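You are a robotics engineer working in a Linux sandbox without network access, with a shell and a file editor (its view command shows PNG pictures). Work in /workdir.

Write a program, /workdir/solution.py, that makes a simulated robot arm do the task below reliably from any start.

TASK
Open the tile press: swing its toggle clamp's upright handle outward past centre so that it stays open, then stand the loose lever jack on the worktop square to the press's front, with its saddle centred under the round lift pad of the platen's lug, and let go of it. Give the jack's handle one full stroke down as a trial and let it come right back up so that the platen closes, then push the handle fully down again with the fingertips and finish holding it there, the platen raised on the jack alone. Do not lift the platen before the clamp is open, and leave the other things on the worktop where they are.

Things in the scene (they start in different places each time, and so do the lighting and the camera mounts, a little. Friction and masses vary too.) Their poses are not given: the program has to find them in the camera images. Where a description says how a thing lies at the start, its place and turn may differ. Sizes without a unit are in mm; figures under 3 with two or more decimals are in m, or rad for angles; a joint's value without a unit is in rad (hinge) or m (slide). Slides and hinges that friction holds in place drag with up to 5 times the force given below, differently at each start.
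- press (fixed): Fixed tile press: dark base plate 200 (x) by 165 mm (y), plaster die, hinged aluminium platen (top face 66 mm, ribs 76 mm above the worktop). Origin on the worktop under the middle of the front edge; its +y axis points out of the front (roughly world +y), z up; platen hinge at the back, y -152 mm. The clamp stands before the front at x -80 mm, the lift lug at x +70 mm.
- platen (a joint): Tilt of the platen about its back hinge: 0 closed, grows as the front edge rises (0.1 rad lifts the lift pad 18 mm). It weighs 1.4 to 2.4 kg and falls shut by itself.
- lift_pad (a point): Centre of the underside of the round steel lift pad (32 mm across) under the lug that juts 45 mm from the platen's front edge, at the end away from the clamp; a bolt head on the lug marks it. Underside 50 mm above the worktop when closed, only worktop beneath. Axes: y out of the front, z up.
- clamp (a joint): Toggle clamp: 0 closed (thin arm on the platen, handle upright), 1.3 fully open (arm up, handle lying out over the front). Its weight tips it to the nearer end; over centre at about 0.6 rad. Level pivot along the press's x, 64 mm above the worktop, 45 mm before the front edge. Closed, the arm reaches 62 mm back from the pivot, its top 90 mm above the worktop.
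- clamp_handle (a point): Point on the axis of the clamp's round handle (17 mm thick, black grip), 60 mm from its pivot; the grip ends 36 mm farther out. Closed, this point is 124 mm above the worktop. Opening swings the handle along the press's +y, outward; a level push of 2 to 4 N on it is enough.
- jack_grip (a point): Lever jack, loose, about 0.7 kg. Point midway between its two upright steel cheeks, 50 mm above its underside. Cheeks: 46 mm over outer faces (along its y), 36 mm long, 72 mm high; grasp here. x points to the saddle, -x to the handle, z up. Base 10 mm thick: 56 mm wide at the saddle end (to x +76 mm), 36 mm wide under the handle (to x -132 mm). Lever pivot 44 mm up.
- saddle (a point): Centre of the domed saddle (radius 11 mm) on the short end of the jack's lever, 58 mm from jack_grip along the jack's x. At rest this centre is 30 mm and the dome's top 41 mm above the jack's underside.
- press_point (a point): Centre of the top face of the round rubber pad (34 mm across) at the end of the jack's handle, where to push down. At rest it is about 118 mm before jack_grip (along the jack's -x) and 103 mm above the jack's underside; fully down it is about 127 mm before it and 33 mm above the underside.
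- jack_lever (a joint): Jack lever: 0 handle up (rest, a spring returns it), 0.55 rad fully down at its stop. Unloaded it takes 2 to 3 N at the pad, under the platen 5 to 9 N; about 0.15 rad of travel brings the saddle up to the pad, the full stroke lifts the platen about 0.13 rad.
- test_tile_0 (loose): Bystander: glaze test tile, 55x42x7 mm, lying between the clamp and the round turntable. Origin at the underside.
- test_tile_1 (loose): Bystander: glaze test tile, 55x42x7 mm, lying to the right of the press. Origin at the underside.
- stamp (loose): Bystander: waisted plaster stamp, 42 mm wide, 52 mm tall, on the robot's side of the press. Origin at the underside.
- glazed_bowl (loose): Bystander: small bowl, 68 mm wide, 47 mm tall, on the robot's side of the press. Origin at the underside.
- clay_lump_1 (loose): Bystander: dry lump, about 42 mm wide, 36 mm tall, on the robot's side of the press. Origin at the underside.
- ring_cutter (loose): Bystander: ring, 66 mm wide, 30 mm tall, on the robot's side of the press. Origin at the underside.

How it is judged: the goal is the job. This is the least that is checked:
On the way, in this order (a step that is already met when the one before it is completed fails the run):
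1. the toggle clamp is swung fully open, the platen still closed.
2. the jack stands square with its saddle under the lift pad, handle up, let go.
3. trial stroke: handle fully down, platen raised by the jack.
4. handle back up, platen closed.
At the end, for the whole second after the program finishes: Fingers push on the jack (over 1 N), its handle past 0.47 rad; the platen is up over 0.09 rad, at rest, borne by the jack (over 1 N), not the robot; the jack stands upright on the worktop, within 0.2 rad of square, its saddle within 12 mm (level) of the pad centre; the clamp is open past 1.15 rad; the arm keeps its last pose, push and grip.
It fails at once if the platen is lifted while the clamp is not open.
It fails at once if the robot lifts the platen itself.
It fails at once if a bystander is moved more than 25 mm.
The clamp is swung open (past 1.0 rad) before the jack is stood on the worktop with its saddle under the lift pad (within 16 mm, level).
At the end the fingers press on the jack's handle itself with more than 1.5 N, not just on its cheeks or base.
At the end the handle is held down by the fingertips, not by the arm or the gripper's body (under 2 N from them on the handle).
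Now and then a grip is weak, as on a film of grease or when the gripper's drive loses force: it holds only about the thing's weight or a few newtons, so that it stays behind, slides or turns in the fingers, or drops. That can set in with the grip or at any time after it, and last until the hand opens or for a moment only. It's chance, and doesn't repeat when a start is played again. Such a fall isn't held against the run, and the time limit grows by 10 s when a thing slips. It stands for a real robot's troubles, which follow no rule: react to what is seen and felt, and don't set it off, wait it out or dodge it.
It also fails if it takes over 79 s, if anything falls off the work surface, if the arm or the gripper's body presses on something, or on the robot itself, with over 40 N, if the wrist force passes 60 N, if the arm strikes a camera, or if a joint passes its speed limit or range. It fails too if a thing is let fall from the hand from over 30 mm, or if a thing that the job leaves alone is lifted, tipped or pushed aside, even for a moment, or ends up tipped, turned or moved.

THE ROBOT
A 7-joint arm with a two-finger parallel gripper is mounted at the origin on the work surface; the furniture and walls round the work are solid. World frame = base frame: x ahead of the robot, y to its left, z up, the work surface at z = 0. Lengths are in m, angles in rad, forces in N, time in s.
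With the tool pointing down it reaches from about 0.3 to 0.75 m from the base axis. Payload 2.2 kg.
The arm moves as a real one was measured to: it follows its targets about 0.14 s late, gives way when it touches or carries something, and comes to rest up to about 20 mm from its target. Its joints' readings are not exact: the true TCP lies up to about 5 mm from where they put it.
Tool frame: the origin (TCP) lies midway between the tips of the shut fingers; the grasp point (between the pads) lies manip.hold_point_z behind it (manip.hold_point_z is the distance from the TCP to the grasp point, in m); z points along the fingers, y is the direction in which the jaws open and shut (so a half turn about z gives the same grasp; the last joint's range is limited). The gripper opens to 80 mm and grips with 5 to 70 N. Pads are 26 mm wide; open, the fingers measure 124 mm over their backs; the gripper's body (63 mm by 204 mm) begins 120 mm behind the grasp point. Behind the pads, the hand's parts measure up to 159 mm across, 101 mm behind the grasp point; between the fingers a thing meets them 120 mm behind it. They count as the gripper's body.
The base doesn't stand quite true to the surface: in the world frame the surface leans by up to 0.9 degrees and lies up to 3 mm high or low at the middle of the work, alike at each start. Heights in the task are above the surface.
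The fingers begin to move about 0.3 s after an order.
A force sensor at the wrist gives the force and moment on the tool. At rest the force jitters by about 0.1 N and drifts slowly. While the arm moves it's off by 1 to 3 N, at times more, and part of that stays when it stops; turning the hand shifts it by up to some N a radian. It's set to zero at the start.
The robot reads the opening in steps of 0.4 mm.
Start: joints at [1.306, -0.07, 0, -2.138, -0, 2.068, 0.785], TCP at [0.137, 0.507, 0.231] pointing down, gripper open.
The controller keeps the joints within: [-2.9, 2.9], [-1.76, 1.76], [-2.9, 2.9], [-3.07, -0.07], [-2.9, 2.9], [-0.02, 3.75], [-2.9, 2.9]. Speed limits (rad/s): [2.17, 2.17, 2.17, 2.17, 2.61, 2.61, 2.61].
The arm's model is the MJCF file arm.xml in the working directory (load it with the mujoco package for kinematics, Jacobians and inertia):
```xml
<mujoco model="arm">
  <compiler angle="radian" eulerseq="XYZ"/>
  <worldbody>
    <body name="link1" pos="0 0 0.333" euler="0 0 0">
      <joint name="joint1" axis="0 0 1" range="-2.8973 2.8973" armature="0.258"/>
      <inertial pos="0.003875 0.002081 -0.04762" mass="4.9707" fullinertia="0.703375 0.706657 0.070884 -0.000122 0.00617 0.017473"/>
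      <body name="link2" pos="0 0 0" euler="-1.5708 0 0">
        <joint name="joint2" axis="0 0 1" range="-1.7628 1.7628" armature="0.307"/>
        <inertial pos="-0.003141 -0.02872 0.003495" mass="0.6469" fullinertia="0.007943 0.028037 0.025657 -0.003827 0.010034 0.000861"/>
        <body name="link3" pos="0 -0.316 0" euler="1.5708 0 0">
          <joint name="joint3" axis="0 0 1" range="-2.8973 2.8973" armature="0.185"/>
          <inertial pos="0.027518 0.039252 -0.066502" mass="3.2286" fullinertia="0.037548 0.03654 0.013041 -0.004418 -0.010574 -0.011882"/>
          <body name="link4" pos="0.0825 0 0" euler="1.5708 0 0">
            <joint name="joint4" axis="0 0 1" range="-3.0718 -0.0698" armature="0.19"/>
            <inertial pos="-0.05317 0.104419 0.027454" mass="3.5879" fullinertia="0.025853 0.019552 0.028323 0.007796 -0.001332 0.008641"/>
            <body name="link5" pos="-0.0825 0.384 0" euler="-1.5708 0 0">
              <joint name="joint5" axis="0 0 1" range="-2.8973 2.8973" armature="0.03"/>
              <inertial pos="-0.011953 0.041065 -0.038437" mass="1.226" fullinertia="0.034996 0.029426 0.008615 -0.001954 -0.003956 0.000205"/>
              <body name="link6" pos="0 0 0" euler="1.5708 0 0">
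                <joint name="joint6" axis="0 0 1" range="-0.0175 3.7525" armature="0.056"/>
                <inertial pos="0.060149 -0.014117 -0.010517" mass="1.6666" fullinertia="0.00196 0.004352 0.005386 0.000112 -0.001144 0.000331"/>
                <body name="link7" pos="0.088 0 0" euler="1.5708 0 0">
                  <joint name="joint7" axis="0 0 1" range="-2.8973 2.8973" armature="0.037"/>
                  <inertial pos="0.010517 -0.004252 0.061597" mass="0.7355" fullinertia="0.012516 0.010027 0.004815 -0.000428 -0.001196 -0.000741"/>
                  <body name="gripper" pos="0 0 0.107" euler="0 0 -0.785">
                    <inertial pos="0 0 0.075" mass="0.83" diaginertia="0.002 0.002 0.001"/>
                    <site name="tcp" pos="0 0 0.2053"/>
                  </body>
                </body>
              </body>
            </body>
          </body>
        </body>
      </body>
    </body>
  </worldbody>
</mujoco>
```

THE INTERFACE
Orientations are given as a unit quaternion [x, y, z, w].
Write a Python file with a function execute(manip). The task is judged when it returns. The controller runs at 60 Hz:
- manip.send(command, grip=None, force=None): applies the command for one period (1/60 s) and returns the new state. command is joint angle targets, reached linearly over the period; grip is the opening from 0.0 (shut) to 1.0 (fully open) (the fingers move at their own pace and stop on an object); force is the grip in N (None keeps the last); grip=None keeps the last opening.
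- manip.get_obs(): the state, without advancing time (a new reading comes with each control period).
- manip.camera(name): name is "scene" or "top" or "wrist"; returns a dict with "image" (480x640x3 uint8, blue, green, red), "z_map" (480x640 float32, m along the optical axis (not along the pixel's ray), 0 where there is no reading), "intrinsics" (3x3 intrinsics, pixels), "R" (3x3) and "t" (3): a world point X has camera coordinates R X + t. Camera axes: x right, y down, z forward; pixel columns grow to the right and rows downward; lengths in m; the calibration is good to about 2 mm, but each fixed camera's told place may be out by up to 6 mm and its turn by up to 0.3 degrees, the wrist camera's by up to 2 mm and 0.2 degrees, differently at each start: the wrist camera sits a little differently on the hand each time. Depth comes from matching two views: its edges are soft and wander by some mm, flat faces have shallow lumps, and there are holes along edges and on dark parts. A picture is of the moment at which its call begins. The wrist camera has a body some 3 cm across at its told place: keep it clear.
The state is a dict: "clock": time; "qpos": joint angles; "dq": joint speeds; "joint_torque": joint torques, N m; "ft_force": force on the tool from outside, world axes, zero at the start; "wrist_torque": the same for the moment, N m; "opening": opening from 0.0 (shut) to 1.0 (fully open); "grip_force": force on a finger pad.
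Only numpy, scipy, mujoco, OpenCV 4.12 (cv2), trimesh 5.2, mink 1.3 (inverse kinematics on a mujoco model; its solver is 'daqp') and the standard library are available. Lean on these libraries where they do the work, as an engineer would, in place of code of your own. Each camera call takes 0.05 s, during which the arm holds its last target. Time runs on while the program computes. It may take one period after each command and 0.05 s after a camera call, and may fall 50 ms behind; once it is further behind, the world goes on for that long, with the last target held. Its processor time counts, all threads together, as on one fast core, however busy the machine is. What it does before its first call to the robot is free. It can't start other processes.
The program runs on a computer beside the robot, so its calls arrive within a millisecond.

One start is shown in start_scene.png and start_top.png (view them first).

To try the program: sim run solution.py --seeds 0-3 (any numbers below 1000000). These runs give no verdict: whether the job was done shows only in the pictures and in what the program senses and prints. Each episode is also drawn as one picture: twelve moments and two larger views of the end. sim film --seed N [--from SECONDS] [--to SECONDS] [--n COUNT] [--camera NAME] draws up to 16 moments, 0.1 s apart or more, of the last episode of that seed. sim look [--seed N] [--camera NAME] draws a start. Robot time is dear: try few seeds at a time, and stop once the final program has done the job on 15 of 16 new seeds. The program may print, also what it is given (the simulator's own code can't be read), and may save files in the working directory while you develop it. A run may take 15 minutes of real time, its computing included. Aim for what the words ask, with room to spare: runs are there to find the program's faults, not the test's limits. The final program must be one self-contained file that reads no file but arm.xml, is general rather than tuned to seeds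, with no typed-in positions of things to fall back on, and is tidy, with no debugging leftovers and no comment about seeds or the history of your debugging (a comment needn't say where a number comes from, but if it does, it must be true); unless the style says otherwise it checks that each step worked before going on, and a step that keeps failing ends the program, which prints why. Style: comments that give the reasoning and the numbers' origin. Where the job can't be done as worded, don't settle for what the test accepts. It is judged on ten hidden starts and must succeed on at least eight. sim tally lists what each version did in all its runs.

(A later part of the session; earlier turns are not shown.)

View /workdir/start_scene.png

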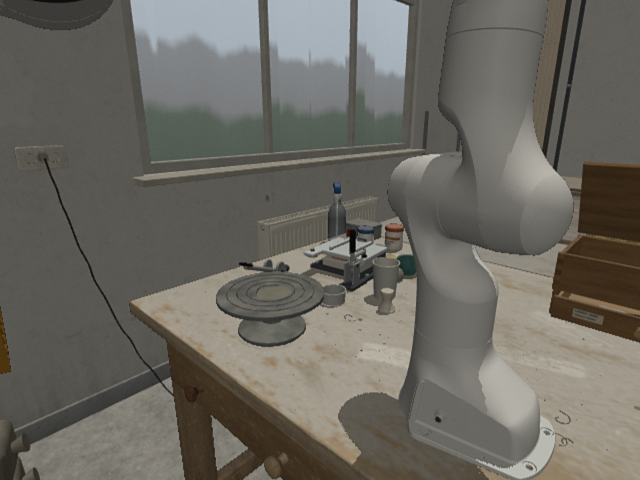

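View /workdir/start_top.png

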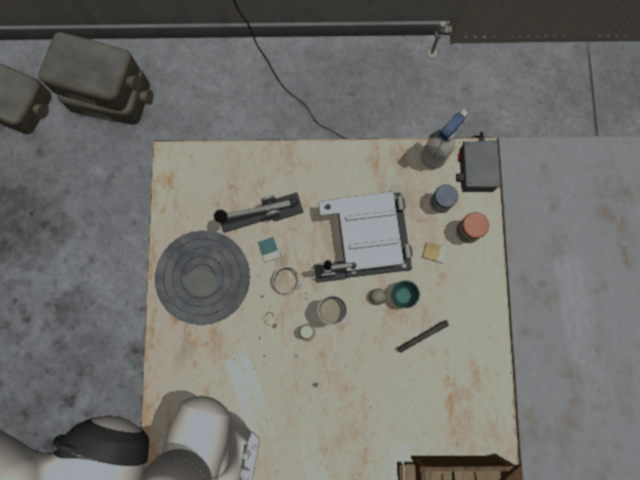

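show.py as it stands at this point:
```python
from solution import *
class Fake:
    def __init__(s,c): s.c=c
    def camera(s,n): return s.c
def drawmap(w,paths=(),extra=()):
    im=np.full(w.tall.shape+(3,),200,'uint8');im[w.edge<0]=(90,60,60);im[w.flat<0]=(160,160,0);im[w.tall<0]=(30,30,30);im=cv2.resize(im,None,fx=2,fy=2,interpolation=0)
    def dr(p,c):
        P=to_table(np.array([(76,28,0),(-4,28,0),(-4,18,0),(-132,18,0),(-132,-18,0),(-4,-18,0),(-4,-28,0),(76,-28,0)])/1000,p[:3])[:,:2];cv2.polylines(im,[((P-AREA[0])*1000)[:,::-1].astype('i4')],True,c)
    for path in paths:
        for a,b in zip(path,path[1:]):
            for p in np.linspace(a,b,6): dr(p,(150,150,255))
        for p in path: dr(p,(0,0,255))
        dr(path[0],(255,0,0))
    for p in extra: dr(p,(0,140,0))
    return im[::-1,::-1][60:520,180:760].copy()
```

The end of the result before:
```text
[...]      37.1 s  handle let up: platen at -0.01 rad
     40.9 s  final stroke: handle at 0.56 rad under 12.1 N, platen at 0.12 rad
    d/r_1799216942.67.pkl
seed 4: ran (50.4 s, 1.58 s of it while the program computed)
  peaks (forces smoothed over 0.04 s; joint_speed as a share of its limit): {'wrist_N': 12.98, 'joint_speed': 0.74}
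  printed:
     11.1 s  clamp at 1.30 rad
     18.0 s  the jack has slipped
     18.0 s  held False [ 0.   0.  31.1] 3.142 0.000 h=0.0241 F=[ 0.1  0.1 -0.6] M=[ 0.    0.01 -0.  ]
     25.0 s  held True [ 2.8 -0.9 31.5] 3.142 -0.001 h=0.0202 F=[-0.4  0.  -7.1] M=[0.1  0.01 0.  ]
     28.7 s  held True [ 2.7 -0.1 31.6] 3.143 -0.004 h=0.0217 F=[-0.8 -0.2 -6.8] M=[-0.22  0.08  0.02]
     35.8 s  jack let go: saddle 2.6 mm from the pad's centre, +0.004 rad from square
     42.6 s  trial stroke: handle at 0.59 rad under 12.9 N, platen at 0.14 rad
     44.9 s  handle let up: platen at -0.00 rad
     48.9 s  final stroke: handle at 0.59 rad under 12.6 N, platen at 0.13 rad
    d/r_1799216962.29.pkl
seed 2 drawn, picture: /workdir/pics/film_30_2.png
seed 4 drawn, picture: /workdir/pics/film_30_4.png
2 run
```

View /workdir/pics/film_30_2.png

```bash
cd /workdir; cat > lg.py <<'E'
import pickle,sys,numpy as np,cv2
from show import *
np.set_printoptions(precision=1,suppress=True,linewidth=220,floatmode='fixed')
D=pickle.load(open(sys.argv[1],'rb'));t0,t1,n=map(float,sys.argv[2:5]) if len(sys.argv)>2 else (0,0,1)
L=D['log']
for i in range(1,len(L),int(n)):
    o,ref,w,names=L[i]
    if t0<=o['clock']<=t1: print(f"{o['clock']:.2f}",w*[1000,1000,1000,57.3,57.3],'e',(w-L[i-1][1])*[1000,1000,1000,57.3,57.3],'F',o['ft_force'],'M',o['wrist_torque']*100,f"{o['opening']*80:.1f} {o['grip_force']:.0f}",'/'.join(names[:3]))
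ims=[]
for t,nm,c in D['shots']:
    im=cv2.resize(c['image'],(480,360));cv2.putText(im,f'{t:.1f}',(5,20),0,.7,(0,0,255),2);ims.append(im)
if 'w' in D:
    w=Worktop.__new__(Worktop);w.__dict__=D['w'];ims.append(cv2.resize(drawmap(w,D['paths']),(480,360)))
while len(ims)%4: ims.append(ims[0]*0)
cv2.imwrite('m.png',np.vstack([np.hstack(ims[i:i+4]) for i in range(0,len(ims),4)]))
E
python lg.py d/r_1799216942.67.pkl 5 42 10
```

View /workdir/m.png

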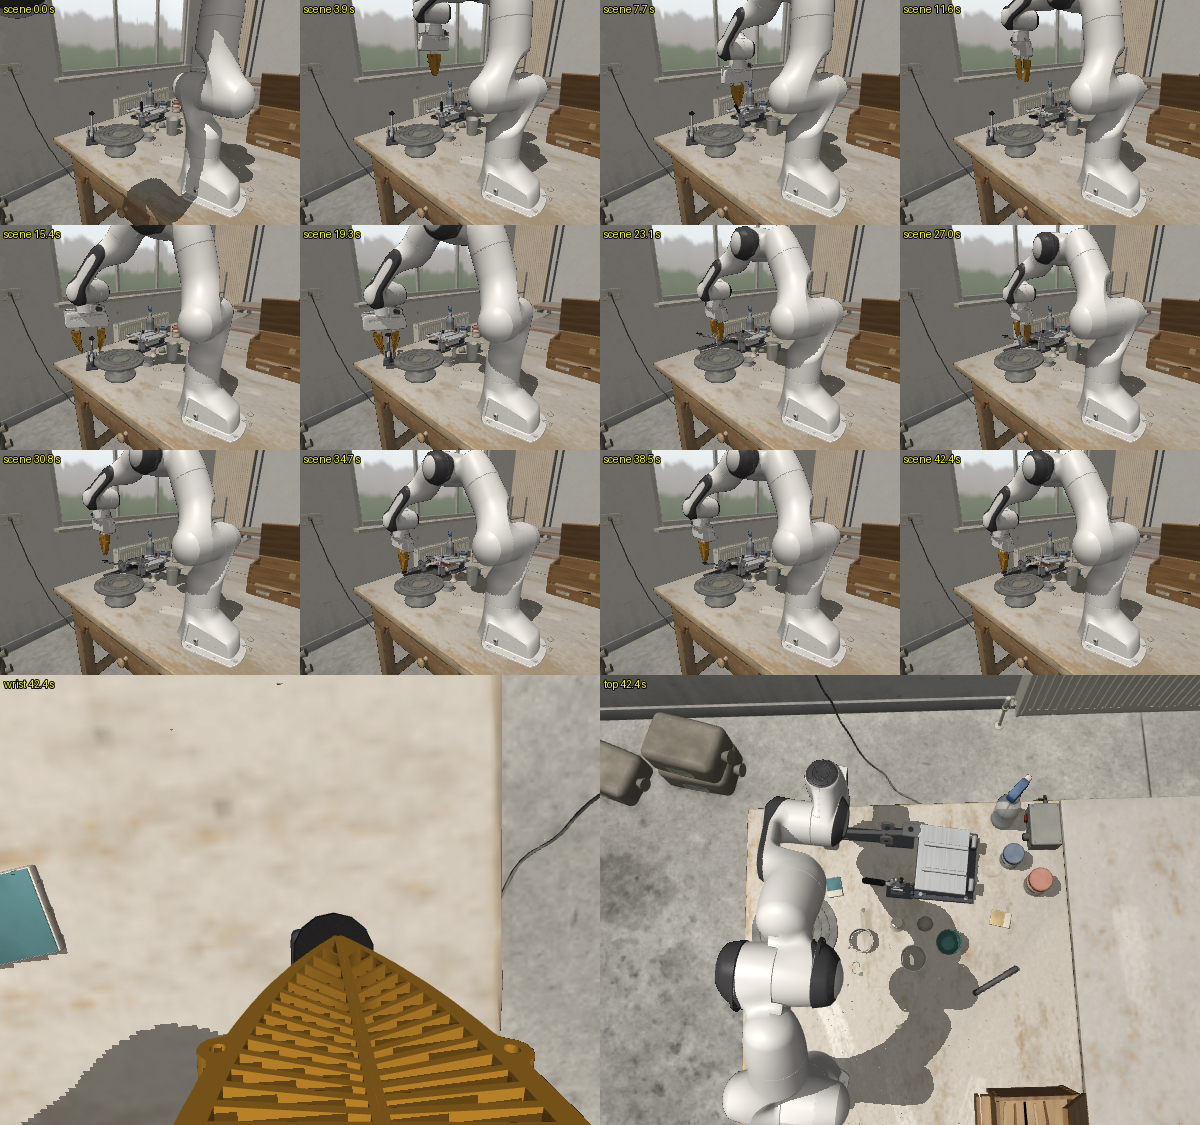

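```text
5.13 [ 536.0 -282.1  286.3   -6.3   -0.3] e [ 4.4 -1.3 10.1 -0.1 -0.3] F [ 0.6 -1.5  2.5] M [  0.5 -16.1  -1.2] 0.4 0 move/open_clamp/run
5.30 [ 512.2 -270.8  236.0   -6.6    0.1] e [ 0.8  0.2  1.5 -0.1  0.1] F [-0.9  0.2 -2.3] M [11.7  5.4  0.1] 0.4 0 move/open_clamp/run
5.47 [ 492.4 -261.6  201.6   -6.8    0.2] e [-4.7  2.5 -3.4 -0.0  0.2] F [-1.6  0.3 -1.9] M [18.3 16.2  0.7] 0.4 0 move/open_clamp/run
5.63 [ 492.2 -261.6  199.3   -6.8   -0.0] e [-2.5  1.3 -0.7  0.0 -0.0] F [-0.6 -0.0 -0.1] M [11.3  1.9 -0.7] 0.4 0 move/open_clamp/run
5.80 [ 494.7 -263.1  202.0   -6.8   -0.2] e [ 0.1 -0.2  2.5 -0.0 -0.2] F [ 0.1 -0.5  1.0] M [ 4.7 -6.4 -0.6] 0.4 0 move/open_clamp/run
5.97 [ 494.9 -263.4  194.1   -6.9    0.2] e [ 0.3 -0.5  3.4 -0.0  0.2] F [-0.4 -0.1  1.2] M [ 7.0 -6.0 -0.2] 0.4 0 move/open_clamp/run
6.13 [ 495.2 -263.9  173.8   -6.9    0.2] e [ 0.6 -0.9  1.8 -0.1  0.2] F [-0.4 -0.4 -0.2] M [ 9.3 -0.9  0.6] 0.4 0 move/open_clamp/run
6.30 [ 494.4 -263.7  152.6   -7.0    0.2] e [-0.3 -0.8  0.3 -0.1  0.2] F [ 0.3 -0.4 -0.2] M [ 9.5 -1.8  0.0] 0.4 0 move/open_clamp/run
6.47 [ 494.2 -263.9  138.2   -7.0    0.1] e [-0.5 -0.9 -1.5 -0.2  0.1] F [-0.3  0.2 -0.7] M [9.9 0.2 0.1] 0.4 0 move/open_clamp/run
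6.63 [ 494.6 -263.9  136.0   -7.0    0.1] e [-0.1 -1.0 -1.9 -0.2  0.1] F [-0.6 -0.4 -0.3] M [ 9.2  0.1 -0.4] 0.4 0 move/open_clamp/run
6.80 [ 495.5 -263.8  138.3   -7.0   -0.2] e [ 0.8 -1.2  0.3 -0.1 -0.2] F [ 0.0 -0.4 -0.2] M [ 5.9  2.0 -1.3] 0.4 0 move/open_clamp/run
6.97 [ 496.3 -259.7  140.5   -6.6   -0.2] e [ 1.0 -2.5  0.6  0.2 -0.2] F [-0.3 -0.9 -0.1] M [ 3.0  2.3 -0.1] 0.4 0 move/open_clamp/run
7.13 [ 497.3 -246.6  143.4   -6.7   -0.1] e [ 0.5 -1.4  0.4  0.2 -0.1] F [ 0.1 -1.5  0.5] M [-31.1  12.6   0.9] 0.4 1 move/open_clamp/run
7.30 [ 498.1 -233.0  145.6   -6.7   -0.1] e [-0.3 -0.9  1.2  0.1 -0.1] F [ 0.5 -1.2  0.4] M [-16.5 -17.6  -2.3] 0.4 0 move/open_clamp/run
7.47 [ 499.3 -220.1  144.1   -6.8    0.1] e [-0.6 -1.2  0.6  0.0  0.1] F [ 0.0 -1.1  0.1] M [-10.7  -5.1  -0.3] 0.4 0 move/open_clamp/run
7.63 [ 500.8 -207.0  140.8   -6.8    0.1] e [-0.6 -0.9  0.2  0.0  0.1] F [-0.1 -0.9 -0.2] M [-6.5 -1.4  0.4] 0.4 0 move/open_clamp/run
7.80 [ 502.2 -194.9  136.1   -6.8    0.1] e [-0.7 -0.9  0.6  0.0  0.1] F [-0.6 -0.7  0.3] M [-2.6 -0.5  0.6] 0.4 0 move/open_clamp/run
7.97 [ 503.4 -183.2  129.9   -6.8    0.1] e [-0.9 -0.4  1.5  0.0  0.1] F [-0.4 -0.6  0.4] M [8.0 1.5 0.0] 0.4 0 move/open_clamp/run
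8.13 [ 504.8 -173.3  120.9   -6.8    0.0] e [-0.6 -0.4  1.3  0.0  0.0] F [-0.3 -0.1  0.4] M [ 8.6  0.6 -0.2] 0.4 0 move/open_clamp/run
8.30 [ 506.2 -165.2  110.3   -6.8    0.0] e [-0.2 -0.5  0.9 -0.0  0.0] F [-0.3  0.1  0.2] M [ 9.7 -1.4 -0.2] 0.4 0 move/open_clamp/run
8.47 [ 507.0 -158.6   99.6   -6.8    0.0] e [-0.1  0.1  0.0  0.0  0.0] F [ 0.3 -0.4 -0.2] M [11.4 -1.0  1.1] 0.4 0 move/open_clamp/run
8.63 [ 507.4 -156.6   94.5   -6.8    0.1] e [ 0.0  0.4 -1.6  0.0  0.1] F [-0.4 -0.7  1.2] M [ 4.0  5.3 -1.1] 0.4 0 move/open_clamp/run
8.80 [ 507.6 -156.7   95.0   -6.8    0.0] e [ 0.3  0.2 -1.1 -0.0  0.0] F [-0.4 -0.4  0.1] M [ 9.0  5.7 -0.1] 0.4 0 move/rise/open_clamp
8.97 [ 508.1 -156.7   99.7   -6.8   -0.1] e [ 0.7  0.2 -4.9 -0.0 -0.1] F [-0.6 -0.2 -2.1] M [10.8  3.3 -0.6] 0.4 0 move/rise/open_clamp
9.13 [ 508.3 -156.8  129.9   -6.9    0.1] e [ 0.9  0.1 -7.4 -0.0  0.1] F [ 0.2 -1.1 -2.0] M [ 6.7 -4.2  1.0] 0.4 0 move/rise/open_clamp
9.30 [ 507.1 -156.0  175.1   -6.9   -0.6] e [-0.3  0.9  9.8 -0.0 -0.6] F [-0.1 -0.2  3.8] M [9.0 0.7 0.1] 0.4 0 move/rise/open_clamp
9.47 [ 504.3 -155.1  174.1   -6.9    0.0] e [-3.1  1.8  4.1 -0.0  0.0] F [-0.6  0.1 -0.1] M [12.0 15.2 -2.7] 0.4 0 move/rise/open_clamp
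9.63 [ 506.4 -156.0  164.5   -6.9    0.4] e [-1.1  1.0 -5.7 -0.2  0.4] F [-0.4 -0.6 -1.3] M [ 7.5  4.3 -1.6] 0.4 0 move/look_at/open_clamp
9.80 [ 511.6 -157.9  172.1   -4.1    0.0] e [-0.2  1.0 -2.6 -1.1  0.0] F [-0.5 -0.5 -0.7] M [10.7  3.5 -4.1] 0.7 0 move/look_at/open_clamp
9.97 [ 521.3 -162.7  185.8    6.3   -0.0] e [-3.4  1.9 -2.3 -1.6 -0.0] F [-1.1 -0.7  0.7] M [ 7.8 10.1 -2.5] 14.3 0 move/look_at/open_clamp
10.13 [ 541.2 -171.3  204.7   21.5   -0.1] e [-1.0  1.2 -1.7 -1.5 -0.1] F [ 0.1 -1.0  0.2] M [ 3.6 -3.9  0.9] 30.8 0 move/look_at/open_clamp
10.30 [ 559.0 -179.6  222.3   36.8   -0.1] e [-1.0  0.8 -2.8 -1.5 -0.1] F [ 0.6 -0.7 -1.1] M [ 1.8 -1.1 -0.8] 47.6 0 move/look_at/open_clamp
10.47 [ 575.8 -187.3  242.3   52.0   -0.1] e [-2.1  1.1 -1.5 -1.5 -0.1] F [-0.6  0.1 -0.0] M [ 0.6 -0.5  1.3] 64.0 0 move/look_at/open_clamp
10.63 [ 593.4 -195.5  260.5   67.1   -0.0] e [-1.9  0.8 -1.5 -1.3 -0.0] F [ 0.2 -0.1 -1.1] M [-0.6 -1.9  0.3] 78.4 0 move/look_at/open_clamp
10.80 [ 609.0 -202.5  275.1   78.9   -0.1] e [ 0.9 -0.5 -0.4 -0.5 -0.1] F [ 0.4 -0.6  0.9] M [ -5.6 -13.4   2.1] 79.8 0 move/look_at/open_clamp
10.97 [ 614.1 -204.6  279.9   83.0   -0.0] e [ 1.8 -0.8  0.2  0.0 -0.0] F [-0.2  0.2  0.5] M [-0.3 -1.3  1.3] 80.1 0 move/look_at/open_clamp
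11.29 [ 613.6 -204.5  280.3   83.1    0.0] e [ 1.1 -0.6  0.3 -0.1  0.0] F [ 0.1 -0.0  0.4] M [-1.7 -4.2 -0.0] 80.1 0 move/find_jack/place_jack
11.46 [ 612.3 -203.5  279.5   82.4    0.1] e [ 0.1 -2.7  0.4  0.6  0.1] F [ 0.1 -1.0  0.3] M [-13.0  -4.4   4.1] 80.1 0 move/find_jack/place_jack
11.62 [ 610.7 -187.2  275.3   73.8    0.1] e [ 0.2 -7.7  2.6  1.6  0.1] F [ 0.7 -1.9 -0.2] M [-22.2  -3.5   2.3] 80.1 0 move/find_jack/place_jack
11.79 [ 607.5 -146.1  263.3   58.7    0.1] e [-0.1 -0.2  0.7  1.5  0.1] F [-0.2  0.9  0.5] M [16.8 -2.2  0.1] 80.1 0 move/find_jack/place_jack
11.96 [ 603.4 -115.4  253.9   43.4    0.1] e [-1.3 -3.5  1.6  1.4  0.1] F [-0.3 -0.6  1.4] M [-4.8  2.1 -0.2] 80.1 0 move/find_jack/place_jack
12.12 [601.6 -81.8 242.6  28.1   0.1] e [-0.3 -4.1  0.5  1.5  0.1] F [ 0.7 -0.3 -1.2] M [ 6.4 -0.6  1.5] 80.1 0 move/find_jack/place_jack
12.29 [598.9 -47.0 232.5  12.9   0.1] e [-0.0 -3.3  0.7  1.6  0.1] F [ 0.0 -0.9  0.1] M [7.4 1.3 1.2] 80.1 0 move/find_jack/place_jack
12.46 [595.7 -14.2 222.7  -2.4   0.0] e [-0.3 -4.6  1.2  1.5  0.0] F [ 0.1 -1.2  0.4] M [ 6.3 -0.1  0.6] 80.1 0 move/find_jack/place_jack
12.62 [592.6  20.6 212.1 -17.6   0.0] e [-0.6 -3.9  0.8  1.6  0.0] F [-0.5 -1.4  0.4] M [12.2  0.4  1.4] 80.1 0 move/find_jack/place_jack
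12.79 [589.7  52.6 202.8 -31.4  -0.0] e [-1.0 -0.5  0.1  0.6 -0.0] F [-0.1  1.7  0.2] M [29.7  0.6 -4.6] 80.1 0 move/find_jack/place_jack
12.96 [589.5  64.3 198.6 -35.9  -0.0] e [-0.5  2.5 -1.5  0.0 -0.0] F [-0.1  0.3  0.4] M [20.0 -4.7  0.5] 80.1 0 move/find_jack/place_jack
13.12 [590.3  59.4 199.1 -36.1  -0.0] e [ 0.3 -2.6 -0.9 -0.1 -0.0] F [-0.3 -0.7  0.2] M [ 3.6 -3.8 -0.9] 80.1 0 settle/look/find_jack
13.64 [589.6  60.4 201.2 -36.0  -0.1] e [ 0.8 -1.6  1.2 -0.0 -0.1] F [-0.7 -0.1  0.1] M [13.0  7.0 -1.1] 80.1 0 move/find_jack/place_jack
13.81 [586.0  61.0 199.8 -36.0  -0.1] e [ 2.3 -1.0 -0.2  0.0 -0.1] F [-0.1 -0.3 -0.2] M [12.6 -3.9 -0.3] 80.1 0 move/find_jack/place_jack
13.97 [580.8  61.6 201.0 -35.9  -0.0] e [-1.2 -0.4  1.0  0.1 -0.0] F [ 0.1 -0.1  1.1] M [ 13.5 -21.3   1.9] 80.1 0 move/find_jack/place_jack
14.43 [580.7  61.6 200.5 -35.9   0.0] e [-1.2 -0.4  1.4  0.1  0.0] F [-0.4 -0.3  0.2] M [13.1 -1.8  0.7] 80.1 0 move/grasp/put_in
14.60 [582.2  62.1 191.7 -35.8  -0.1] e [ 0.8 -0.2  7.1 -0.1 -0.1] F [-0.3  0.0  2.6] M [10.6 -9.3 -0.3] 80.1 0 move/grasp/put_in
14.77 [579.6  63.2 155.9 -35.2   0.1] e [-0.4  0.3  2.2 -0.1  0.1] F [-1.0  0.4 -0.2] M [13.8 -0.2 -0.7] 80.1 0 move/grasp/put_in
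14.93 [579.1  63.3 123.5 -34.8   0.2] e [-0.1 -0.1 -2.1 -0.0  0.2] F [-0.8 -0.1 -1.1] M [12.3 -6.4  0.5] 80.1 0 move/grasp/put_in
15.10 [579.4  63.2 107.1 -34.8  -0.0] e [ 0.4 -0.2  2.6 -0.1 -0.0] F [-1.2  0.4  0.7] M [10.3 -2.6 -0.6] 80.1 0 move/grasp/put_in
15.27 [578.6  63.4  87.7 -34.8  -0.0] e [-0.5 -0.0  3.2 -0.1 -0.0] F [-1.2 -0.1  0.1] M [13.8 -1.0 -1.1] 80.1 0 move/grasp/put_in
15.43 [579.2  63.4  65.8 -34.8   0.0] e [ 0.2 -0.0  1.3 -0.1  0.0] F [-0.3 -0.1  0.2] M [10.5 -4.3 -0.3] 80.1 0 move/grasp/put_in
15.60 [579.3  63.5  46.7 -34.8   0.0] e [ 0.2  0.1  1.8 -0.1  0.0] F [-0.7 -0.4  0.3] M [10.5 -3.4 -0.6] 80.1 0 move/grasp/put_in
15.77 [578.9  63.4  30.8 -34.8   0.0] e [-0.2 -0.1 -2.0 -0.1  0.0] F [-0.2  0.4 -0.6] M [11.7 -4.1 -1.2] 80.1 0 move/grasp/put_in
15.93 [579.6  63.4  29.3 -34.8  -0.0] e [ 0.5 -0.1 -1.9 -0.1 -0.0] F [-0.0  0.1  0.0] M [10.3 -3.6 -1.0] 80.1 0 move/grasp/put_in
16.10 [581.1  63.6  32.3 -34.8  -0.2] e [ 2.0  0.1  1.1 -0.1 -0.2] F [-0.5  0.0  0.4] M [12.0 -2.9 -0.0] 80.1 0 settle/grasp/put_in
16.27 [580.3  63.6  32.1 -34.7  -0.1] e [ 1.3  0.1  0.9 -0.0 -0.1] F [-0.2 -0.2 -0.1] M [11.7 -4.2 -1.3] 80.1 0 settle/grasp/put_in
16.43 [579.9  63.5  32.0 -34.7  -0.1] e [ 0.8  0.1  0.7 -0.0 -0.1] F [-0.2 -0.2 -0.0] M [10.9 -3.6 -1.4] 80.1 0 settle/grasp/put_in
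16.60 [579.4  63.5  31.6 -34.7  -0.0] e [ 0.3  0.0  0.4 -0.0 -0.0] F [-0.3 -0.2  0.1] M [10.6 -3.0 -0.1] 80.1 0 hold/fingers/grasp
16.77 [579.2  63.5  31.5 -34.7  -0.0] e [ 0.2  0.0  0.3 -0.0 -0.0] F [-0.2 -0.2  0.0] M [ 9.4 -4.1 -1.6] 79.8 0 hold/fingers/grasp
16.93 [579.1  63.4  31.4 -34.7  -0.0] e [ 0.0  0.0  0.2 -0.0 -0.0] F [-0.4 -0.2  0.1] M [12.2 -3.4 -0.5] 66.2 0 hold/fingers/grasp
17.10 [579.1  63.4  31.4 -34.7  -0.0] e [-0.0 -0.0  0.2 -0.0 -0.0] F [-0.3 -0.1 -0.0] M [10.9 -4.5  0.0] 49.4 0 hold/fingers/grasp
17.27 [578.7  63.2  31.3 -34.7   0.1] e [-0.4 -0.2  0.0 -0.0  0.1] F [-1.0 -0.7  1.6] M [-3.2 12.6 -8.3] 43.6 65 hold/fingers/grasp
17.75 [578.7  63.2  31.3 -34.7   0.1] e [-0.4 -0.2 -0.1 -0.0  0.1] F [-0.7 -0.6  0.4] M [-2.8  2.0 -6.6] 43.6 65 move/carry/put_in
17.92 [578.6  63.3  31.5 -34.7   0.1] e [-0.4 -0.1 -3.7 -0.0  0.1] F [ 0.1 -0.4 -6.3] M [  7.9 -29.7   1.7] 43.6 65 move/carry/put_in
18.08 [576.3  63.5  37.3 -34.7   0.4] e [-2.6  0.2 -6.9  0.0  0.4] F [-0.7  0.1 -8.4] M [20.9 14.3 -1.7] 43.6 65 move/carry/put_in
18.25 [577.7  64.0  52.9 -34.7   0.1] e [-1.1  0.8  1.3  0.1  0.1] F [-0.1  0.2 -5.5] M [18.2  1.9 -0.5] 43.6 65 move/carry/put_in
18.42 [577.2  63.9  55.1 -34.7   0.1] e [-1.5  0.6  2.0  0.1  0.1] F [-0.7 -0.2 -7.2] M [14.4  9.3 -0.4] 43.6 65 move/carry/put_in
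18.58 [575.7  63.5  51.7 -34.7   0.3] e [-3.0  0.2 -1.4  0.0  0.3] F [-0.6  0.1 -8.0] M [18.2 10.1 -1.2] 43.6 65 settle/look/still_aloft
18.92 [577.5  63.6  52.2 -34.7   0.2] e [-1.2  0.3 -0.9  0.0  0.2] F [-0.3  0.0 -7.2] M [17.9  2.3  1.7] 43.6 65 move/carry/put_in
19.08 [579.9  63.8  52.7 -34.5   0.1] e [-1.8 -0.3 -0.3 -0.1  0.1] F [-1.2 -0.6 -7.6] M [11.9 15.8 -1.5] 43.6 65 move/carry/put_in
19.25 [589.8  66.4  52.7 -33.5   0.2] e [-0.3 -0.2  0.0 -0.1  0.1] F [-0.0 -0.4 -6.9] M [19.1 -5.0  0.5] 43.6 65 move/carry/put_in
19.42 [596.2  68.3  50.4 -33.1   0.2] e [ 3.7  0.9 -2.2  0.0  0.0] F [-1.2 -0.4 -7.7] M [13.8 27.3 -0.9] 43.6 65 move/carry/put_in
19.58 [594.5  68.1  51.0 -33.1   0.2] e [ 1.8  1.0 -1.5 -0.1  0.0] F [-1.1 -0.0 -7.4] M [20.2 17.2 -2.5] 43.6 65 move/carry/put_in
19.75 [594.2  64.6  51.7 -30.5   0.3] e [-2.2  4.0 -0.9 -0.9  0.1] F [-1.6  1.6 -8.0] M [45.8 23.8 -3.5] 43.6 65 move/carry/put_in
19.92 [601.6  46.5  55.4 -22.2   0.2] e [-4.0  1.7  2.8 -0.9  0.0] F [-1.7  0.2 -7.0] M [12.5 13.2 -0.2] 43.6 65 move/carry/put_in
20.08 [614.6  26.6  53.3 -13.1   0.1] e [-0.9 -0.9  0.7 -0.9 -0.1] F [-0.4 -0.8 -7.4] M [ 0.6  3.9 -1.4] 43.6 65 move/carry/put_in
20.25 [624.4  12.6  51.0  -3.9   0.2] e [-1.1  2.5 -1.6 -0.8  0.1] F [ 0.1  0.7 -8.1] M [22.9 10.6  0.1] 43.6 65 move/carry/put_in
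20.42 [634.1  -5.5  53.9   4.2   0.1] e [ 0.2 -1.2  1.4 -0.4 -0.1] F [ 0.0 -1.4 -6.6] M [-17.2  -2.4   1.8] 43.6 65 move/carry/put_in
20.58 [637.5 -11.7  52.2   6.9   0.1] e [ 1.1 -2.9 -0.4 -0.0 -0.0] F [-0.8 -0.9 -8.6] M [-13.3  26.8  -1.3] 43.6 65 move/carry/put_in
20.75 [637.5  -6.8  51.9   7.2   0.1] e [ 1.0  2.2 -0.7  0.2 -0.0] F [ 0.1  0.9 -7.3] M [23.8 -0.4  0.5] 43.6 65 move/carry/put_in
20.92 [637.4  -9.5  51.9   8.8   0.2] e [ 0.0  4.5 -0.7 -1.0 -0.0] F [-0.1  1.3 -7.1] M [27.8 11.9 -4.1] 43.6 65 move/carry/put_in
21.08 [638.0 -26.5  53.6  17.8   0.2] e [-2.2  4.1  1.0 -1.2  0.0] F [-0.1  0.9 -6.8] M [13.7 17.2 -1.6] 43.6 65 move/carry/put_in
21.25 [642.5 -51.1  54.1  28.8   0.1] e [-1.0 -0.8  1.5 -1.1 -0.0] F [-0.8 -0.5 -7.4] M [-23.9   7.0  -1.6] 43.6 65 move/carry/put_in
21.42 [646.5 -67.1  51.6  39.9   0.2] e [-0.4  2.9 -1.0 -1.0  0.0] F [-0.1  1.0 -7.9] M [9.8 7.5 2.0] 43.6 65 move/carry/put_in
21.58 [650.0 -87.8  53.1  50.8   0.2] e [-0.3  1.9  0.5 -1.1 -0.0] F [-0.6 -0.6 -7.2] M [-12.9   2.7  -0.1] 43.6 65 move/carry/put_in
21.75 [ 653.0 -108.3   53.2   61.7    0.2] e [-0.6  1.2  0.6 -1.1 -0.0] F [-0.3 -0.8 -7.1] M [-14.5   5.5  -1.8] 43.6 65 move/carry/put_in
21.92 [ 656.8 -126.5   52.3   72.7    0.2] e [-0.2  2.5 -0.3 -1.0 -0.0] F [ 0.5 -0.1 -6.8] M [-7.5 -3.0 -0.4] 43.6 65 move/carry/put_in
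22.08 [ 659.8 -145.5   52.7   81.6    0.1] e [ 0.3 -1.9  0.1 -0.3 -0.0] F [ 0.5 -1.9 -6.9] M [-45.7  -4.6   5.3] 43.6 65 move/carry/put_in
22.25 [ 660.7 -149.1   52.4   83.6    0.1] e [ 0.7 -2.4 -0.2  0.0 -0.0] F [-0.0 -0.9 -7.2] M [-23.4 -10.9  -1.0] 43.6 65 move/carry/put_in
22.54 [ 661.5 -145.8   51.9   83.7    0.2] e [ 1.5  1.0 -0.6  0.1  0.1] F [ 0.3 -0.3 -7.5] M [-13.6  -9.0  -0.6] 43.6 65 move/put_in/place_jack
22.71 [ 659.9 -146.9   52.4   83.6    0.3] e [ 0.0  1.0 -0.2 -0.0  0.1] F [-0.7  0.6 -7.1] M [-4.4  9.3  1.0] 43.6 65 move/put_in/place_jack
22.88 [ 658.4 -152.9   53.2   83.5    0.3] e [-0.6  3.3  0.6 -0.1  0.2] F [-0.2  1.5 -7.5] M [ 9.5 -1.1 -0.0] 43.6 65 move/put_in/place_jack
23.04 [ 656.3 -168.8   53.2   83.6    0.3] e [-1.5 -2.1  0.6 -0.1  0.1] F [-0.6 -1.5 -7.7] M [-44.5   0.7   0.5] 43.6 65 move/put_in/place_jack
23.21 [ 656.7 -172.5   52.6   83.6    0.3] e [-0.6 -2.8 -0.1 -0.1  0.1] F [ 0.5 -0.4 -7.3] M [-21.3 -11.1   0.7] 43.6 65 move/put_in/place_jack
23.38 [ 657.9 -168.0   52.5   84.0    0.2] e [ 0.6  1.8 -0.1  0.3  0.0] F [-0.1  1.0 -7.6] M [ 2.9 -1.0  2.4] 43.6 65 move/slide_in/put_in
23.54 [ 657.4 -169.0   52.0   83.9    0.2] e [0.1 0.7 1.6 0.2 0.1] F [ 0.1 -0.2 -6.6] M [-17.0  -6.2   0.0] 43.6 65 move/slide_in/put_in
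23.71 [ 657.3 -169.5   45.6   83.9    0.2] e [-0.1  0.3  2.2  0.2  0.1] F [ 0.3  0.0 -6.7] M [-15.1  -7.7   0.0] 43.6 65 move/slide_in/put_in
23.88 [ 657.2 -169.7   34.5   83.8    0.2] e [-0.2  0.0 -1.7  0.1  0.1] F [ 0.1 -0.1 -8.3] M [-12.1  -1.0  -0.1] 43.6 65 move/slide_in/put_in
24.04 [ 657.4 -170.0   31.9   83.8    0.3] e [ 0.0 -0.3 -1.8  0.1  0.1] F [ 0.1 -0.0 -7.2] M [-14.4 -10.6  -0.2] 43.6 65 move/slide_in/put_in
24.21 [ 658.0 -170.2   32.9   83.8    0.3] e [ 0.6 -0.4 -0.7  0.1  0.1] F [ 0.0 -0.0 -7.0] M [-13.1   0.3   1.0] 43.6 65 settle/slide_in/put_in
24.38 [ 658.4 -170.3   34.0   83.7    0.2] e [ 1.1 -0.2  0.4 -0.0  0.1] F [-0.1  0.3 -7.7] M [-4.0  3.8 -0.1] 43.6 65 move/slide_in/put_in
24.54 [ 657.1 -173.3   33.9   83.4    0.2] e [ 0.2  1.0  0.3 -0.3  0.1] F [ 0.1  0.2 -7.0] M [-5.2 -1.1 -1.1] 43.6 65 move/slide_in/put_in
24.71 [ 654.8 -181.7   34.5   83.5    0.2] e [-1.1  0.5  0.9 -0.2  0.0] F [-0.6 -0.5 -7.6] M [-15.5   1.2   0.9] 43.6 65 move/slide_in/put_in
24.88 [ 654.1 -190.4   34.8   83.6    0.2] e [-0.8  0.0  1.2 -0.1  0.0] F [ 0.2  0.0 -7.0] M [-16.7  -2.1   0.1] 43.6 65 move/slide_in/put_in
25.04 [ 653.9 -197.5   33.4   83.7    0.2] e [-0.0  1.2 -0.3 -0.0  0.0] F [-0.3  0.7 -7.9] M [-10.5  -1.2   0.7] 43.6 65 move/slide_in/put_in
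25.21 [ 652.9 -206.5   33.8   83.7    0.2] e [-0.0  0.2  0.2 -0.0  0.0] F [ 0.1 -0.1 -7.4] M [-20.1  -2.1   0.5] 43.6 65 move/slide_in/put_in
25.38 [ 652.2 -212.3   33.9   83.7    0.2] e [-0.3 -1.2  0.3 -0.0  0.0] F [-0.2 -0.7 -7.5] M [-30.5  -3.6  -0.6] 43.6 65 move/slide_in/put_in
25.54 [ 652.3 -211.9   33.8   83.7    0.2] e [-0.1 -0.4  0.2 -0.0  0.0] F [-0.1 -0.1 -7.0] M [-14.3  -4.5  -0.5] 43.6 65 settle/slide_in/put_in
25.71 [ 652.5 -211.1   33.7   83.8    0.2] e [0.1 0.3 0.8 0.1 0.0] F [ 0.1 -0.3 -6.7] M [-16.8  -8.9  -0.6] 43.6 65 move/set_down/put_in
25.88 [ 652.2 -211.0   31.3   83.7    0.1] e [-0.2  0.5  2.2  0.0 -0.0] F [-1.9  0.1  1.0] M [ 4.4 85.6  8.0] 43.6 65 move/set_down/put_in
26.04 [ 652.5 -211.0   31.3   83.7    0.1] e [ 0.1  0.0  0.1  0.0 -0.0] F [-0.1  0.1 -3.1] M [3.6 8.6 2.8] 43.6 65 hold/fingers/put_in
26.21 [ 652.5 -211.0   31.3   83.7    0.1] e [ 0.1  0.0  0.1  0.0 -0.0] F [-0.0  0.3 -2.0] M [9.3 3.1 0.4] 44.0 30 hold/fingers/put_in
26.38 [ 653.7 -211.4   32.1   83.7    0.2] e [ 1.3 -0.4  0.9  0.0  0.0] F [ 0.1 -0.2  0.3] M [-3.4 -7.2 -2.1] 57.6 0 hold/fingers/put_in
26.54 [ 653.8 -211.4   32.2   83.7    0.2] e [ 1.4 -0.4  1.0  0.0  0.0] F [-0.1 -0.2 -0.0] M [-2.7 -4.2  0.1] 74.1 0 hold/fingers/put_in
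26.71 [ 653.8 -211.4   32.2   83.7    0.2] e [ 1.4 -0.4  1.0  0.0  0.0] F [-0.1 -0.2 -0.0] M [-3.4 -4.3 -0.9] 79.8 0 hold/fingers/put_in
26.88 [ 653.8 -211.4   32.2   83.7    0.2] e [ 1.4 -0.4  0.3  0.0  0.0] F [-0.1 -0.3  0.0] M [-1.9 -4.5  0.2] 80.1 0 move/rise/put_in
27.04 [ 652.8 -210.9   38.0   83.7    0.1] e [ 0.4  0.1 -9.4  0.0 -0.0] F [-0.4  0.4 -3.1] M [-3.3  0.3 -1.6] 80.1 0 move/rise/put_in
27.21 [ 653.2 -210.3   80.7   83.8    0.1] e [ 0.9  0.7 -4.6  0.1 -0.0] F [ 1.5 -0.2 -0.8] M [-2.8 -9.1  0.1] 80.1 0 move/rise/put_in
27.38 [ 650.6 -209.3  129.4   83.7    0.1] e [-1.8  1.7  2.3  0.0 -0.1] F [-1.2  0.6  0.5] M [1.9 3.0 0.3] 80.1 0 move/rise/put_in
27.54 [ 651.7 -210.2  162.6   83.7    0.0] e [-0.7  0.8 -5.6  0.0 -0.1] F [ 0.2 -0.1 -1.1] M [-3.8 -7.8 -0.7] 80.1 0 move/rise/put_in
27.71 [ 653.2 -210.5  199.2   83.7    0.0] e [ 0.8  0.5  3.6  0.0 -0.1] F [0.3 0.0 3.1] M [-0.5 -5.0 -0.7] 80.1 0 move/rise/put_in
27.88 [ 651.6 -209.9  203.3   83.7    0.0] e [-0.8  1.1  3.3  0.0 -0.2] F [-0.4 -0.4  0.4] M [-0.9 -3.7  0.4] 80.1 0 move/rise/put_in
28.04 [ 651.7 -210.2  195.9   83.5   -0.1] e [-0.8  0.6 -4.1 -0.1 -0.2] F [-0.2 -0.1 -0.6] M [-0.4  2.6 -0.8] 80.1 0 move/find_jack/place_jack
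28.21 [ 653.6 -210.6  198.2   83.2    0.0] e [ 0.2 -1.1 -1.8 -0.2 -0.0] F [ 0.0 -0.4  0.5] M [-5.5 -6.3 -0.4] 80.1 0 move/find_jack/place_jack
28.38 [ 654.3 -209.4  198.7   83.1    0.0] e [ 0.7 -0.5 -1.3 -0.1  0.0] F [0.1 0.2 0.0] M [ 2.1 -1.6  0.2] 80.1 0 move/find_jack/place_jack
28.68 [ 654.5 -209.2  199.6   83.1    0.1] e [ 0.8 -1.0 -0.1 -0.1  0.1] F [ 0.3 -0.4  0.2] M [-5.5 -4.2 -2.1] 80.1 0 move/stroke_down/run
28.84 [ 654.3 -203.9  197.8   83.2    0.1] e [-0.6 -5.5  2.3 -0.0  0.1] F [-0.1 -1.5  0.8] M [-20.6   1.0  -1.2] 79.8 0 move/stroke_down/run
29.01 [ 656.8 -178.6  187.7   83.3    0.2] e [-0.5 -1.7  1.4  0.0  0.2] F [ 0.5  0.3 -0.1] M [ 7.4 -4.2 -0.6] 66.2 0 move/stroke_down/run
29.18 [ 659.4 -155.2  176.9   83.4    0.2] e [-0.4 -1.2  0.3  0.1  0.2] F [ 0.1 -0.2  0.2] M [-1.2 -4.5 -0.0] 49.4 0 move/stroke_down/run
29.34 [ 661.5 -134.9  167.8   83.4    0.2] e [-0.9 -3.8  1.0  0.0  0.2] F [ 0.5 -0.5  0.3] M [-7.1 -5.4 -0.9] 32.9 0 move/stroke_down/run
29.51 [ 663.8 -109.9  158.4   83.5    0.1] e [-1.2 -1.2  1.1  0.1  0.1] F [0.5 0.7 0.5] M [ 4.8 -3.2 -0.8] 16.5 0 move/stroke_down/run
29.68 [665.9 -93.4 150.8  83.6   0.1] e [-0.6  1.8 -0.7  0.1  0.1] F [-0.2  1.0 -0.2] M [14.4 -5.2 -0.5] 1.8 0 move/stroke_down/run
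29.84 [666.3 -92.9 149.9  83.4   0.1] e [-0.3  0.5 -0.9 -0.1  0.1] F [-0.3 -0.1 -0.3] M [-0.1 -4.2 -0.8] 0.4 0 move/stroke_down/run
30.01 [666.5 -94.8 150.4  83.2   0.0] e [-0.2 -1.4 -0.4 -0.3  0.0] F [-0.1  0.1  0.1] M [-0.2 -4.8  0.0] 0.4 0 hold/fingers/stroke_down
30.18 [666.6 -94.6 150.5  83.3   0.0] e [-0.0 -1.2 -0.3 -0.2  0.0] F [-0.2  0.1  0.1] M [-3.2 -3.6  0.8] 0.4 0 hold/fingers/stroke_down
30.34 [666.8 -94.0 150.6  83.4  -0.0] e [ 0.1 -0.7 -0.2 -0.1 -0.0] F [-0.1 -0.1  0.2] M [-2.8 -2.3  0.6] 0.4 0 hold/fingers/stroke_down
30.51 [666.9 -93.7 150.6  83.4  -0.0] e [ 0.2 -0.3 -0.0 -0.1 -0.0] F [-0.2 -0.1  0.0] M [-2.6 -3.7  0.2] 0.4 0 move/stroke_down/run
30.68 [666.5 -93.3 149.7  83.5  -0.0] e [-0.1  0.1  4.3 -0.0 -0.0] F [-0.4 -0.0  1.3] M [-0.4 -0.7 -0.8] 0.4 0 move/stroke_down/run
30.84 [666.1 -93.0 134.4  83.5  -0.0] e [-0.6  0.3  3.2  0.0 -0.0] F [-0.5 -0.3  0.1] M [-2.5 -1.4 -2.2] 0.4 0 move/stroke_down/run
31.01 [666.8 -93.3 117.4  83.5  -0.0] e [ 0.1  0.0 -4.4 -0.0 -0.0] F [ 0.1 -0.2 -1.3] M [-3.5 -5.7  0.0] 0.4 0 move/stroke_down/run
31.18 [667.9 -93.5 119.4  83.5  -0.0] e [ 1.2 -0.1 -1.3  0.0 -0.0] F [-0.2 -0.2 -0.1] M [-2.1 -3.5 -0.8] 0.4 0 move/stroke_down/run
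31.34 [668.3 -93.5 122.2  83.5  -0.0] e [ 1.6 -0.1  1.4  0.0 -0.0] F [ 0.0 -0.2 -0.2] M [-1.4 -2.6  0.8] 0.4 0 settle/stroke_down/run
31.51 [667.6 -93.4 121.9  83.5  -0.0] e [ 1.0 -0.0  1.2  0.0 -0.0] F [0.1 0.0 0.0] M [-3.4 -1.5 -0.2] 0.4 0 settle/stroke_down/run
31.68 [667.0 -93.3 121.3  83.5  -0.0] e [ 0.4  0.1  0.6  0.0 -0.0] F [-0.0  0.0  0.2] M [-1.0 -2.6  0.7] 0.4 0 move/stroke_down/run
31.84 [665.9 -93.1 120.2  83.5  -0.0] e [-0.8  0.2  1.1  0.0 -0.0] F [ 0.1 -0.1 -0.0] M [-2.1 -4.3  0.3] 0.4 0 move/stroke_down/run
32.01 [665.1 -92.9 114.7  83.5  -0.0] e [-1.6  0.4  2.3  0.0 -0.0] F [-0.1  0.2  0.5] M [-2.9 -4.3  0.6] 0.4 0 move/stroke_down/run
32.17 [666.1 -92.3 104.2  83.6   0.0] e [-0.7  0.0 -0.1  0.1  0.0] F [-0.4  0.3  0.9] M [3.1 8.5 0.2] 0.4 1 move/stroke_down/run
32.34 [666.8 -89.8  97.9  83.8   0.0] e [-0.3 -0.2  1.4  0.3  0.0] F [-0.3  0.0  1.9] M [-11.9  13.6   2.0] 0.4 1 move/stroke_down/run
32.51 [666.9 -87.0  90.2  83.7   0.0] e [-0.5 -0.2  1.5  0.1  0.0] F [-0.9 -0.4  1.9] M [-3.4 16.1 -0.7] 0.4 1 move/stroke_down/run
32.67 [667.4 -84.9  82.9  83.6   0.0] e [-0.3 -0.4  2.3  0.1  0.0] F [-2.3 -0.4  6.3] M [-10.5  69.0   1.6] 0.4 3 move/stroke_down/run
32.84 [667.5 -83.4  76.8  83.5   0.0] e [-0.4 -0.7  4.3  0.0  0.0] F [-2.7  0.0  7.0] M [-11.7  54.0   2.1] 0.4 3 move/stroke_down/run
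33.01 [667.8 -81.2  65.6  83.5   0.0] e [-0.3  0.0  1.2  0.0  0.0] F [-2.3  0.0  6.9] M [ 1.6 74.3  0.2] 0.4 4 move/stroke_down/run
33.17 [668.3 -80.3  57.9  83.5  -0.0] e [ 0.2 -0.1  1.7  0.0 -0.0] F [-2.2  0.2  7.8] M [ 6.2 65.5 -0.4] 0.4 4 move/stroke_down/run
33.34 [668.4 -79.9  50.7  83.6  -0.0] e [ 0.2 -0.2  0.7  0.1 -0.0] F [-1.7  1.0  7.6] M [11.5 57.2 -0.5] 0.4 4 move/stroke_down/run
33.51 [668.4 -79.9  47.9  83.6  -0.0] e [ 0.1 -0.2 -0.8  0.0 -0.0] F [-1.9  0.8  7.4] M [18.9 52.7 -1.4] 0.4 4 move/stroke_down/run
33.67 [668.4 -79.9  47.9  83.6  -0.0] e [ 0.1 -0.2 -0.4  0.0 -0.0] F [-1.9  0.8  7.1] M [19.0 54.5  0.5] 0.4 4 move/stroke_down/run
33.84 [668.4 -79.8  47.5  83.5  -0.0] e [ 0.1 -0.2  2.2  0.0 -0.0] F [-2.4  0.6  8.1] M [10.9 63.2 -0.7] 0.4 4 move/stroke_down/run
34.01 [668.4 -79.8  42.9  83.5  -0.0] e [ 0.1 -0.2  1.0  0.0 -0.0] F [-1.9  0.4  7.9] M [ 6.6 55.3 -1.1] 0.4 4 move/stroke_down/run
34.17 [668.4 -79.9  38.7  83.5  -0.0] e [ 0.2 -0.1  0.1  0.0 -0.0] F [-1.9  0.1  7.9] M [-4.4 58.4 -2.0] 0.4 4 move/stroke_down/run
34.34 [668.4 -80.0  36.1  83.5  -0.0] e [ 0.2  0.0  0.9  0.0 -0.0] F [-2.1 -0.4  8.4] M [-20.3  60.4  -0.4] 0.4 4 move/stroke_down/run
34.51 [668.4 -80.0  34.7  83.4  -0.0] e [-0.0 -0.0 -0.0 -0.1 -0.0] F [-3.2 -0.2 12.4] M [-20.9  99.6  -3.6] 0.4 6 hold/stroke_down/run
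34.67 [668.4 -80.0  34.8  83.3  -0.0] e [ 0.0 -0.0  0.0 -0.2 -0.0] F [-3.3 -0.4 12.4] M [-21.2  98.8  -1.0] 0.4 6 hold/stroke_down/run
34.84 [668.4 -80.0  34.8  83.3  -0.0] e [ 0.0 -0.0  0.0 -0.2 -0.0] F [-3.2 -0.3 12.3] M [-20.9  98.7  -1.3] 0.4 6 hold/stroke_down/run
35.06 [668.5 -80.0  34.9  83.3  -0.0] e [ 0.1 -0.0 -0.3 -0.2 -0.0] F [-3.5 -0.3 11.0] M [-18.1 103.8  -1.0] 0.4 6 move/release_handle/stroke_up
35.23 [668.9 -79.9  36.3  83.3  -0.0] e [ 0.6 -0.1 -3.9 -0.2 -0.0] F [-1.3 -0.5  5.8] M [-22.4  43.4  -1.4] 0.4 3 move/release_handle/stroke_up
35.39 [668.8 -79.5  46.1  83.4  -0.0] e [ 0.6  0.3 -3.6 -0.1 -0.0] F [-2.0 -0.2  6.6] M [-34.3  40.8  -0.0] 0.4 3 move/release_handle/stroke_up
35.56 [668.5 -80.4  60.3  83.4  -0.1] e [ 0.4  0.2  0.6 -0.1 -0.1] F [-1.2 -0.4  6.8] M [-16.3  22.2  -0.5] 0.4 3 move/release_handle/stroke_up
35.73 [668.4 -81.5  67.7  83.5  -0.1] e [ 0.5  0.6 -1.9 -0.0 -0.1] F [-0.7 -0.2  5.3] M [-9.3 19.5 -0.0] 0.4 3 move/release_handle/stroke_up
35.89 [668.2 -83.5  77.5  83.5  -0.1] e [ 0.5  0.7 -1.8  0.0 -0.1] F [-0.3 -0.1  5.7] M [-6.0 15.0  0.2] 0.4 3 move/release_handle/stroke_up
36.06 [667.4 -86.3  87.6  83.5  -0.1] e [-0.0  0.6 -1.3 -0.0 -0.1] F [-0.0  0.2  1.8] M [  3.7 -17.1  -1.0] 0.4 1 move/release_handle/stroke_up
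36.23 [667.1 -88.7  93.7  83.5  -0.1] e [ 0.1  1.6 -4.6 -0.0 -0.1] F [0.2 0.8 0.9] M [11.2 -3.6  1.4] 0.4 1 move/release_handle/stroke_up
36.39 [666.6 -93.1 106.0  83.4  -0.1] e [-0.1 -0.3 -1.8 -0.1 -0.1] F [ 0.3 -0.2  0.1] M [-5.1 -5.7  0.3] 0.4 0 move/release_handle/stroke_up
36.56 [666.1 -92.9 115.2  83.5  -0.2] e [-0.6  0.4 -1.6 -0.0 -0.2] F [-0.1  0.6 -0.0] M [-1.0 -2.5 -0.6] 0.4 0 move/release_handle/stroke_up
36.73 [666.7 -92.6 120.9  83.6  -0.1] e [ 0.0  0.8  0.3  0.1 -0.1] F [-0.2 -0.1  0.5] M [-3.2 -1.0 -1.1] 0.4 0 move/release_handle/stroke_up
36.89 [666.6 -92.8 121.0  83.6  -0.1] e [-0.0  0.6  0.3  0.1 -0.1] F [ 0.0 -0.2 -0.1] M [-3.1 -2.9 -0.1] 0.4 0 hold/stroke_up/run
37.06 [666.6 -92.8 121.0  83.6  -0.1] e [-0.0  0.5  0.3  0.1 -0.1] F [0.1 0.0 0.0] M [-3.8 -3.8  0.2] 0.4 0 hold/stroke_up/run
37.27 [666.6 -92.9 121.0  83.6  -0.1] e [-0.0  0.5  0.3  0.1 -0.1] F [ 0.1  0.1 -0.1] M [-1.4 -2.7  0.1] 0.4 0 move/stroke_down/run
37.44 [666.6 -93.0 121.0  83.6  -0.1] e [-0.1  0.4  0.2  0.1 -0.1] F [-0.0  0.0 -0.1] M [-2.5 -2.9 -0.4] 0.4 0 move/stroke_down/run
37.61 [666.5 -93.3 120.9  83.6  -0.0] e [-0.2  0.1  0.1  0.1 -0.0] F [0.2 0.0 0.0] M [-2.5 -3.3 -0.2] 0.4 0 move/stroke_down/run
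37.77 [666.5 -93.4 120.8  83.5  -0.0] e [-0.2  0.0  0.1  0.0 -0.0] F [ 0.2 -0.0  0.1] M [-2.9 -5.3  1.2] 0.4 0 move/stroke_down/run
37.94 [666.0 -93.4 119.5  83.5  -0.0] e [-0.6  0.0  0.5  0.0 -0.0] F [-0.3 -0.1  0.7] M [-1.5 -0.8  0.8] 0.4 0 move/stroke_down/run
38.11 [666.2 -93.4 112.9  83.5  -0.0] e [-0.5 -0.1  0.5  0.0 -0.0] F [ 0.0 -0.4  0.1] M [-3.3 -3.1  0.7] 0.4 0 move/stroke_down/run
38.27 [666.7 -92.4 104.1  83.4   0.0] e [-0.1 -0.1 -0.2 -0.1  0.0] F [-0.8 -0.4  1.1] M [ 2.3  8.5 -0.5] 0.4 1 move/stroke_down/run
38.44 [666.9 -89.7  98.0  83.4   0.1] e [-0.2 -0.1  1.5 -0.1  0.1] F [-0.1 -0.5  1.5] M [-4.0  4.5  0.0] 0.4 1 move/stroke_down/run
38.61 [667.3 -86.9  89.9  83.5   0.1] e [-0.2 -0.1  1.2 -0.0  0.1] F [-0.3  0.4  1.7] M [ 7.0  9.6 -0.3] 0.4 1 move/stroke_down/run
38.77 [667.6 -85.0  83.2  83.5   0.1] e [-0.1 -0.5  2.5  0.0  0.1] F [-1.9  0.1  6.4] M [ 3.4 56.1  2.1] 0.4 3 move/stroke_down/run
38.94 [667.6 -83.3  76.9  83.5   0.1] e [-0.3 -0.7  4.3  0.0  0.1] F [-1.3 -0.2  7.2] M [12.3 39.4  0.7] 0.4 3 move/stroke_down/run
39.11 [668.0 -81.2  65.5  83.6   0.1] e [-0.1  0.0  1.2  0.1  0.1] F [-1.7  1.1  6.7] M [40.9 56.2  0.3] 0.4 4 move/stroke_down/run
39.27 [668.1 -80.3  57.8  83.6   0.1] e [-0.1 -0.1  1.7  0.1  0.1] F [-2.1  2.1  7.7] M [56.9 58.0 -2.1] 0.4 4 move/stroke_down/run
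39.44 [668.1 -79.9  50.6  83.6   0.1] e [-0.1 -0.2  0.6  0.1  0.1] F [-1.2  2.6  7.5] M [66.2 48.8 -1.7] 0.4 4 move/stroke_down/run
39.61 [668.1 -79.9  47.7  83.6   0.1] e [-0.1 -0.3 -1.0  0.1  0.1] F [-1.6  2.2  7.4] M [65.9 49.2 -1.0] 0.4 4 move/stroke_down/run
39.77 [668.1 -79.9  47.7  83.6   0.1] e [-0.1 -0.3 -0.6  0.1  0.1] F [-1.7  2.2  7.3] M [66.9 52.3 -0.3] 0.4 4 move/stroke_down/run
39.94 [668.2 -79.9  47.4  83.6   0.1] e [-0.0 -0.3  2.1  0.1  0.1] F [-2.3  2.0  8.3] M [54.5 61.6 -3.2] 0.4 4 move/stroke_down/run
40.11 [668.5 -79.9  43.0  83.6   0.1] e [ 0.2 -0.3  1.1  0.1  0.1] F [-1.9  1.6  7.8] M [39.0 55.2 -0.5] 0.4 4 move/stroke_down/run
40.27 [668.5 -80.1  38.6  83.5   0.1] e [ 0.3 -0.3  0.1  0.0  0.1] F [-2.0  1.5  7.8] M [38.5 54.1 -2.2] 0.4 4 move/stroke_down/run
40.44 [668.4 -80.2  36.1  83.5   0.1] e [ 0.2 -0.2  0.9 -0.0  0.1] F [-1.8  1.8  8.2] M [37.8 50.6  0.4] 0.4 4 move/stroke_down/run
40.61 [668.5 -80.3  34.8  83.4   0.0] e [ 0.0  0.0  0.0 -0.1  0.0] F [-3.0  1.9 12.2] M [50.5 87.9 -2.0] 0.4 6 hold/stroke_down/run
40.77 [668.5 -80.3  34.8  83.4   0.0] e [ 0.0  0.0  0.0 -0.1  0.0] F [-3.0  1.9 12.2] M [45.0 89.1 -1.8] 0.4 6 hold/stroke_down/run
40.94 [668.5 -80.3  34.8  83.4   0.0] e [ 0.0  0.0  0.0 -0.1  0.0] F [-3.0  1.8 12.1] M [46.5 89.3 -1.4] 0.4 6 hold/stroke_down/run
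```

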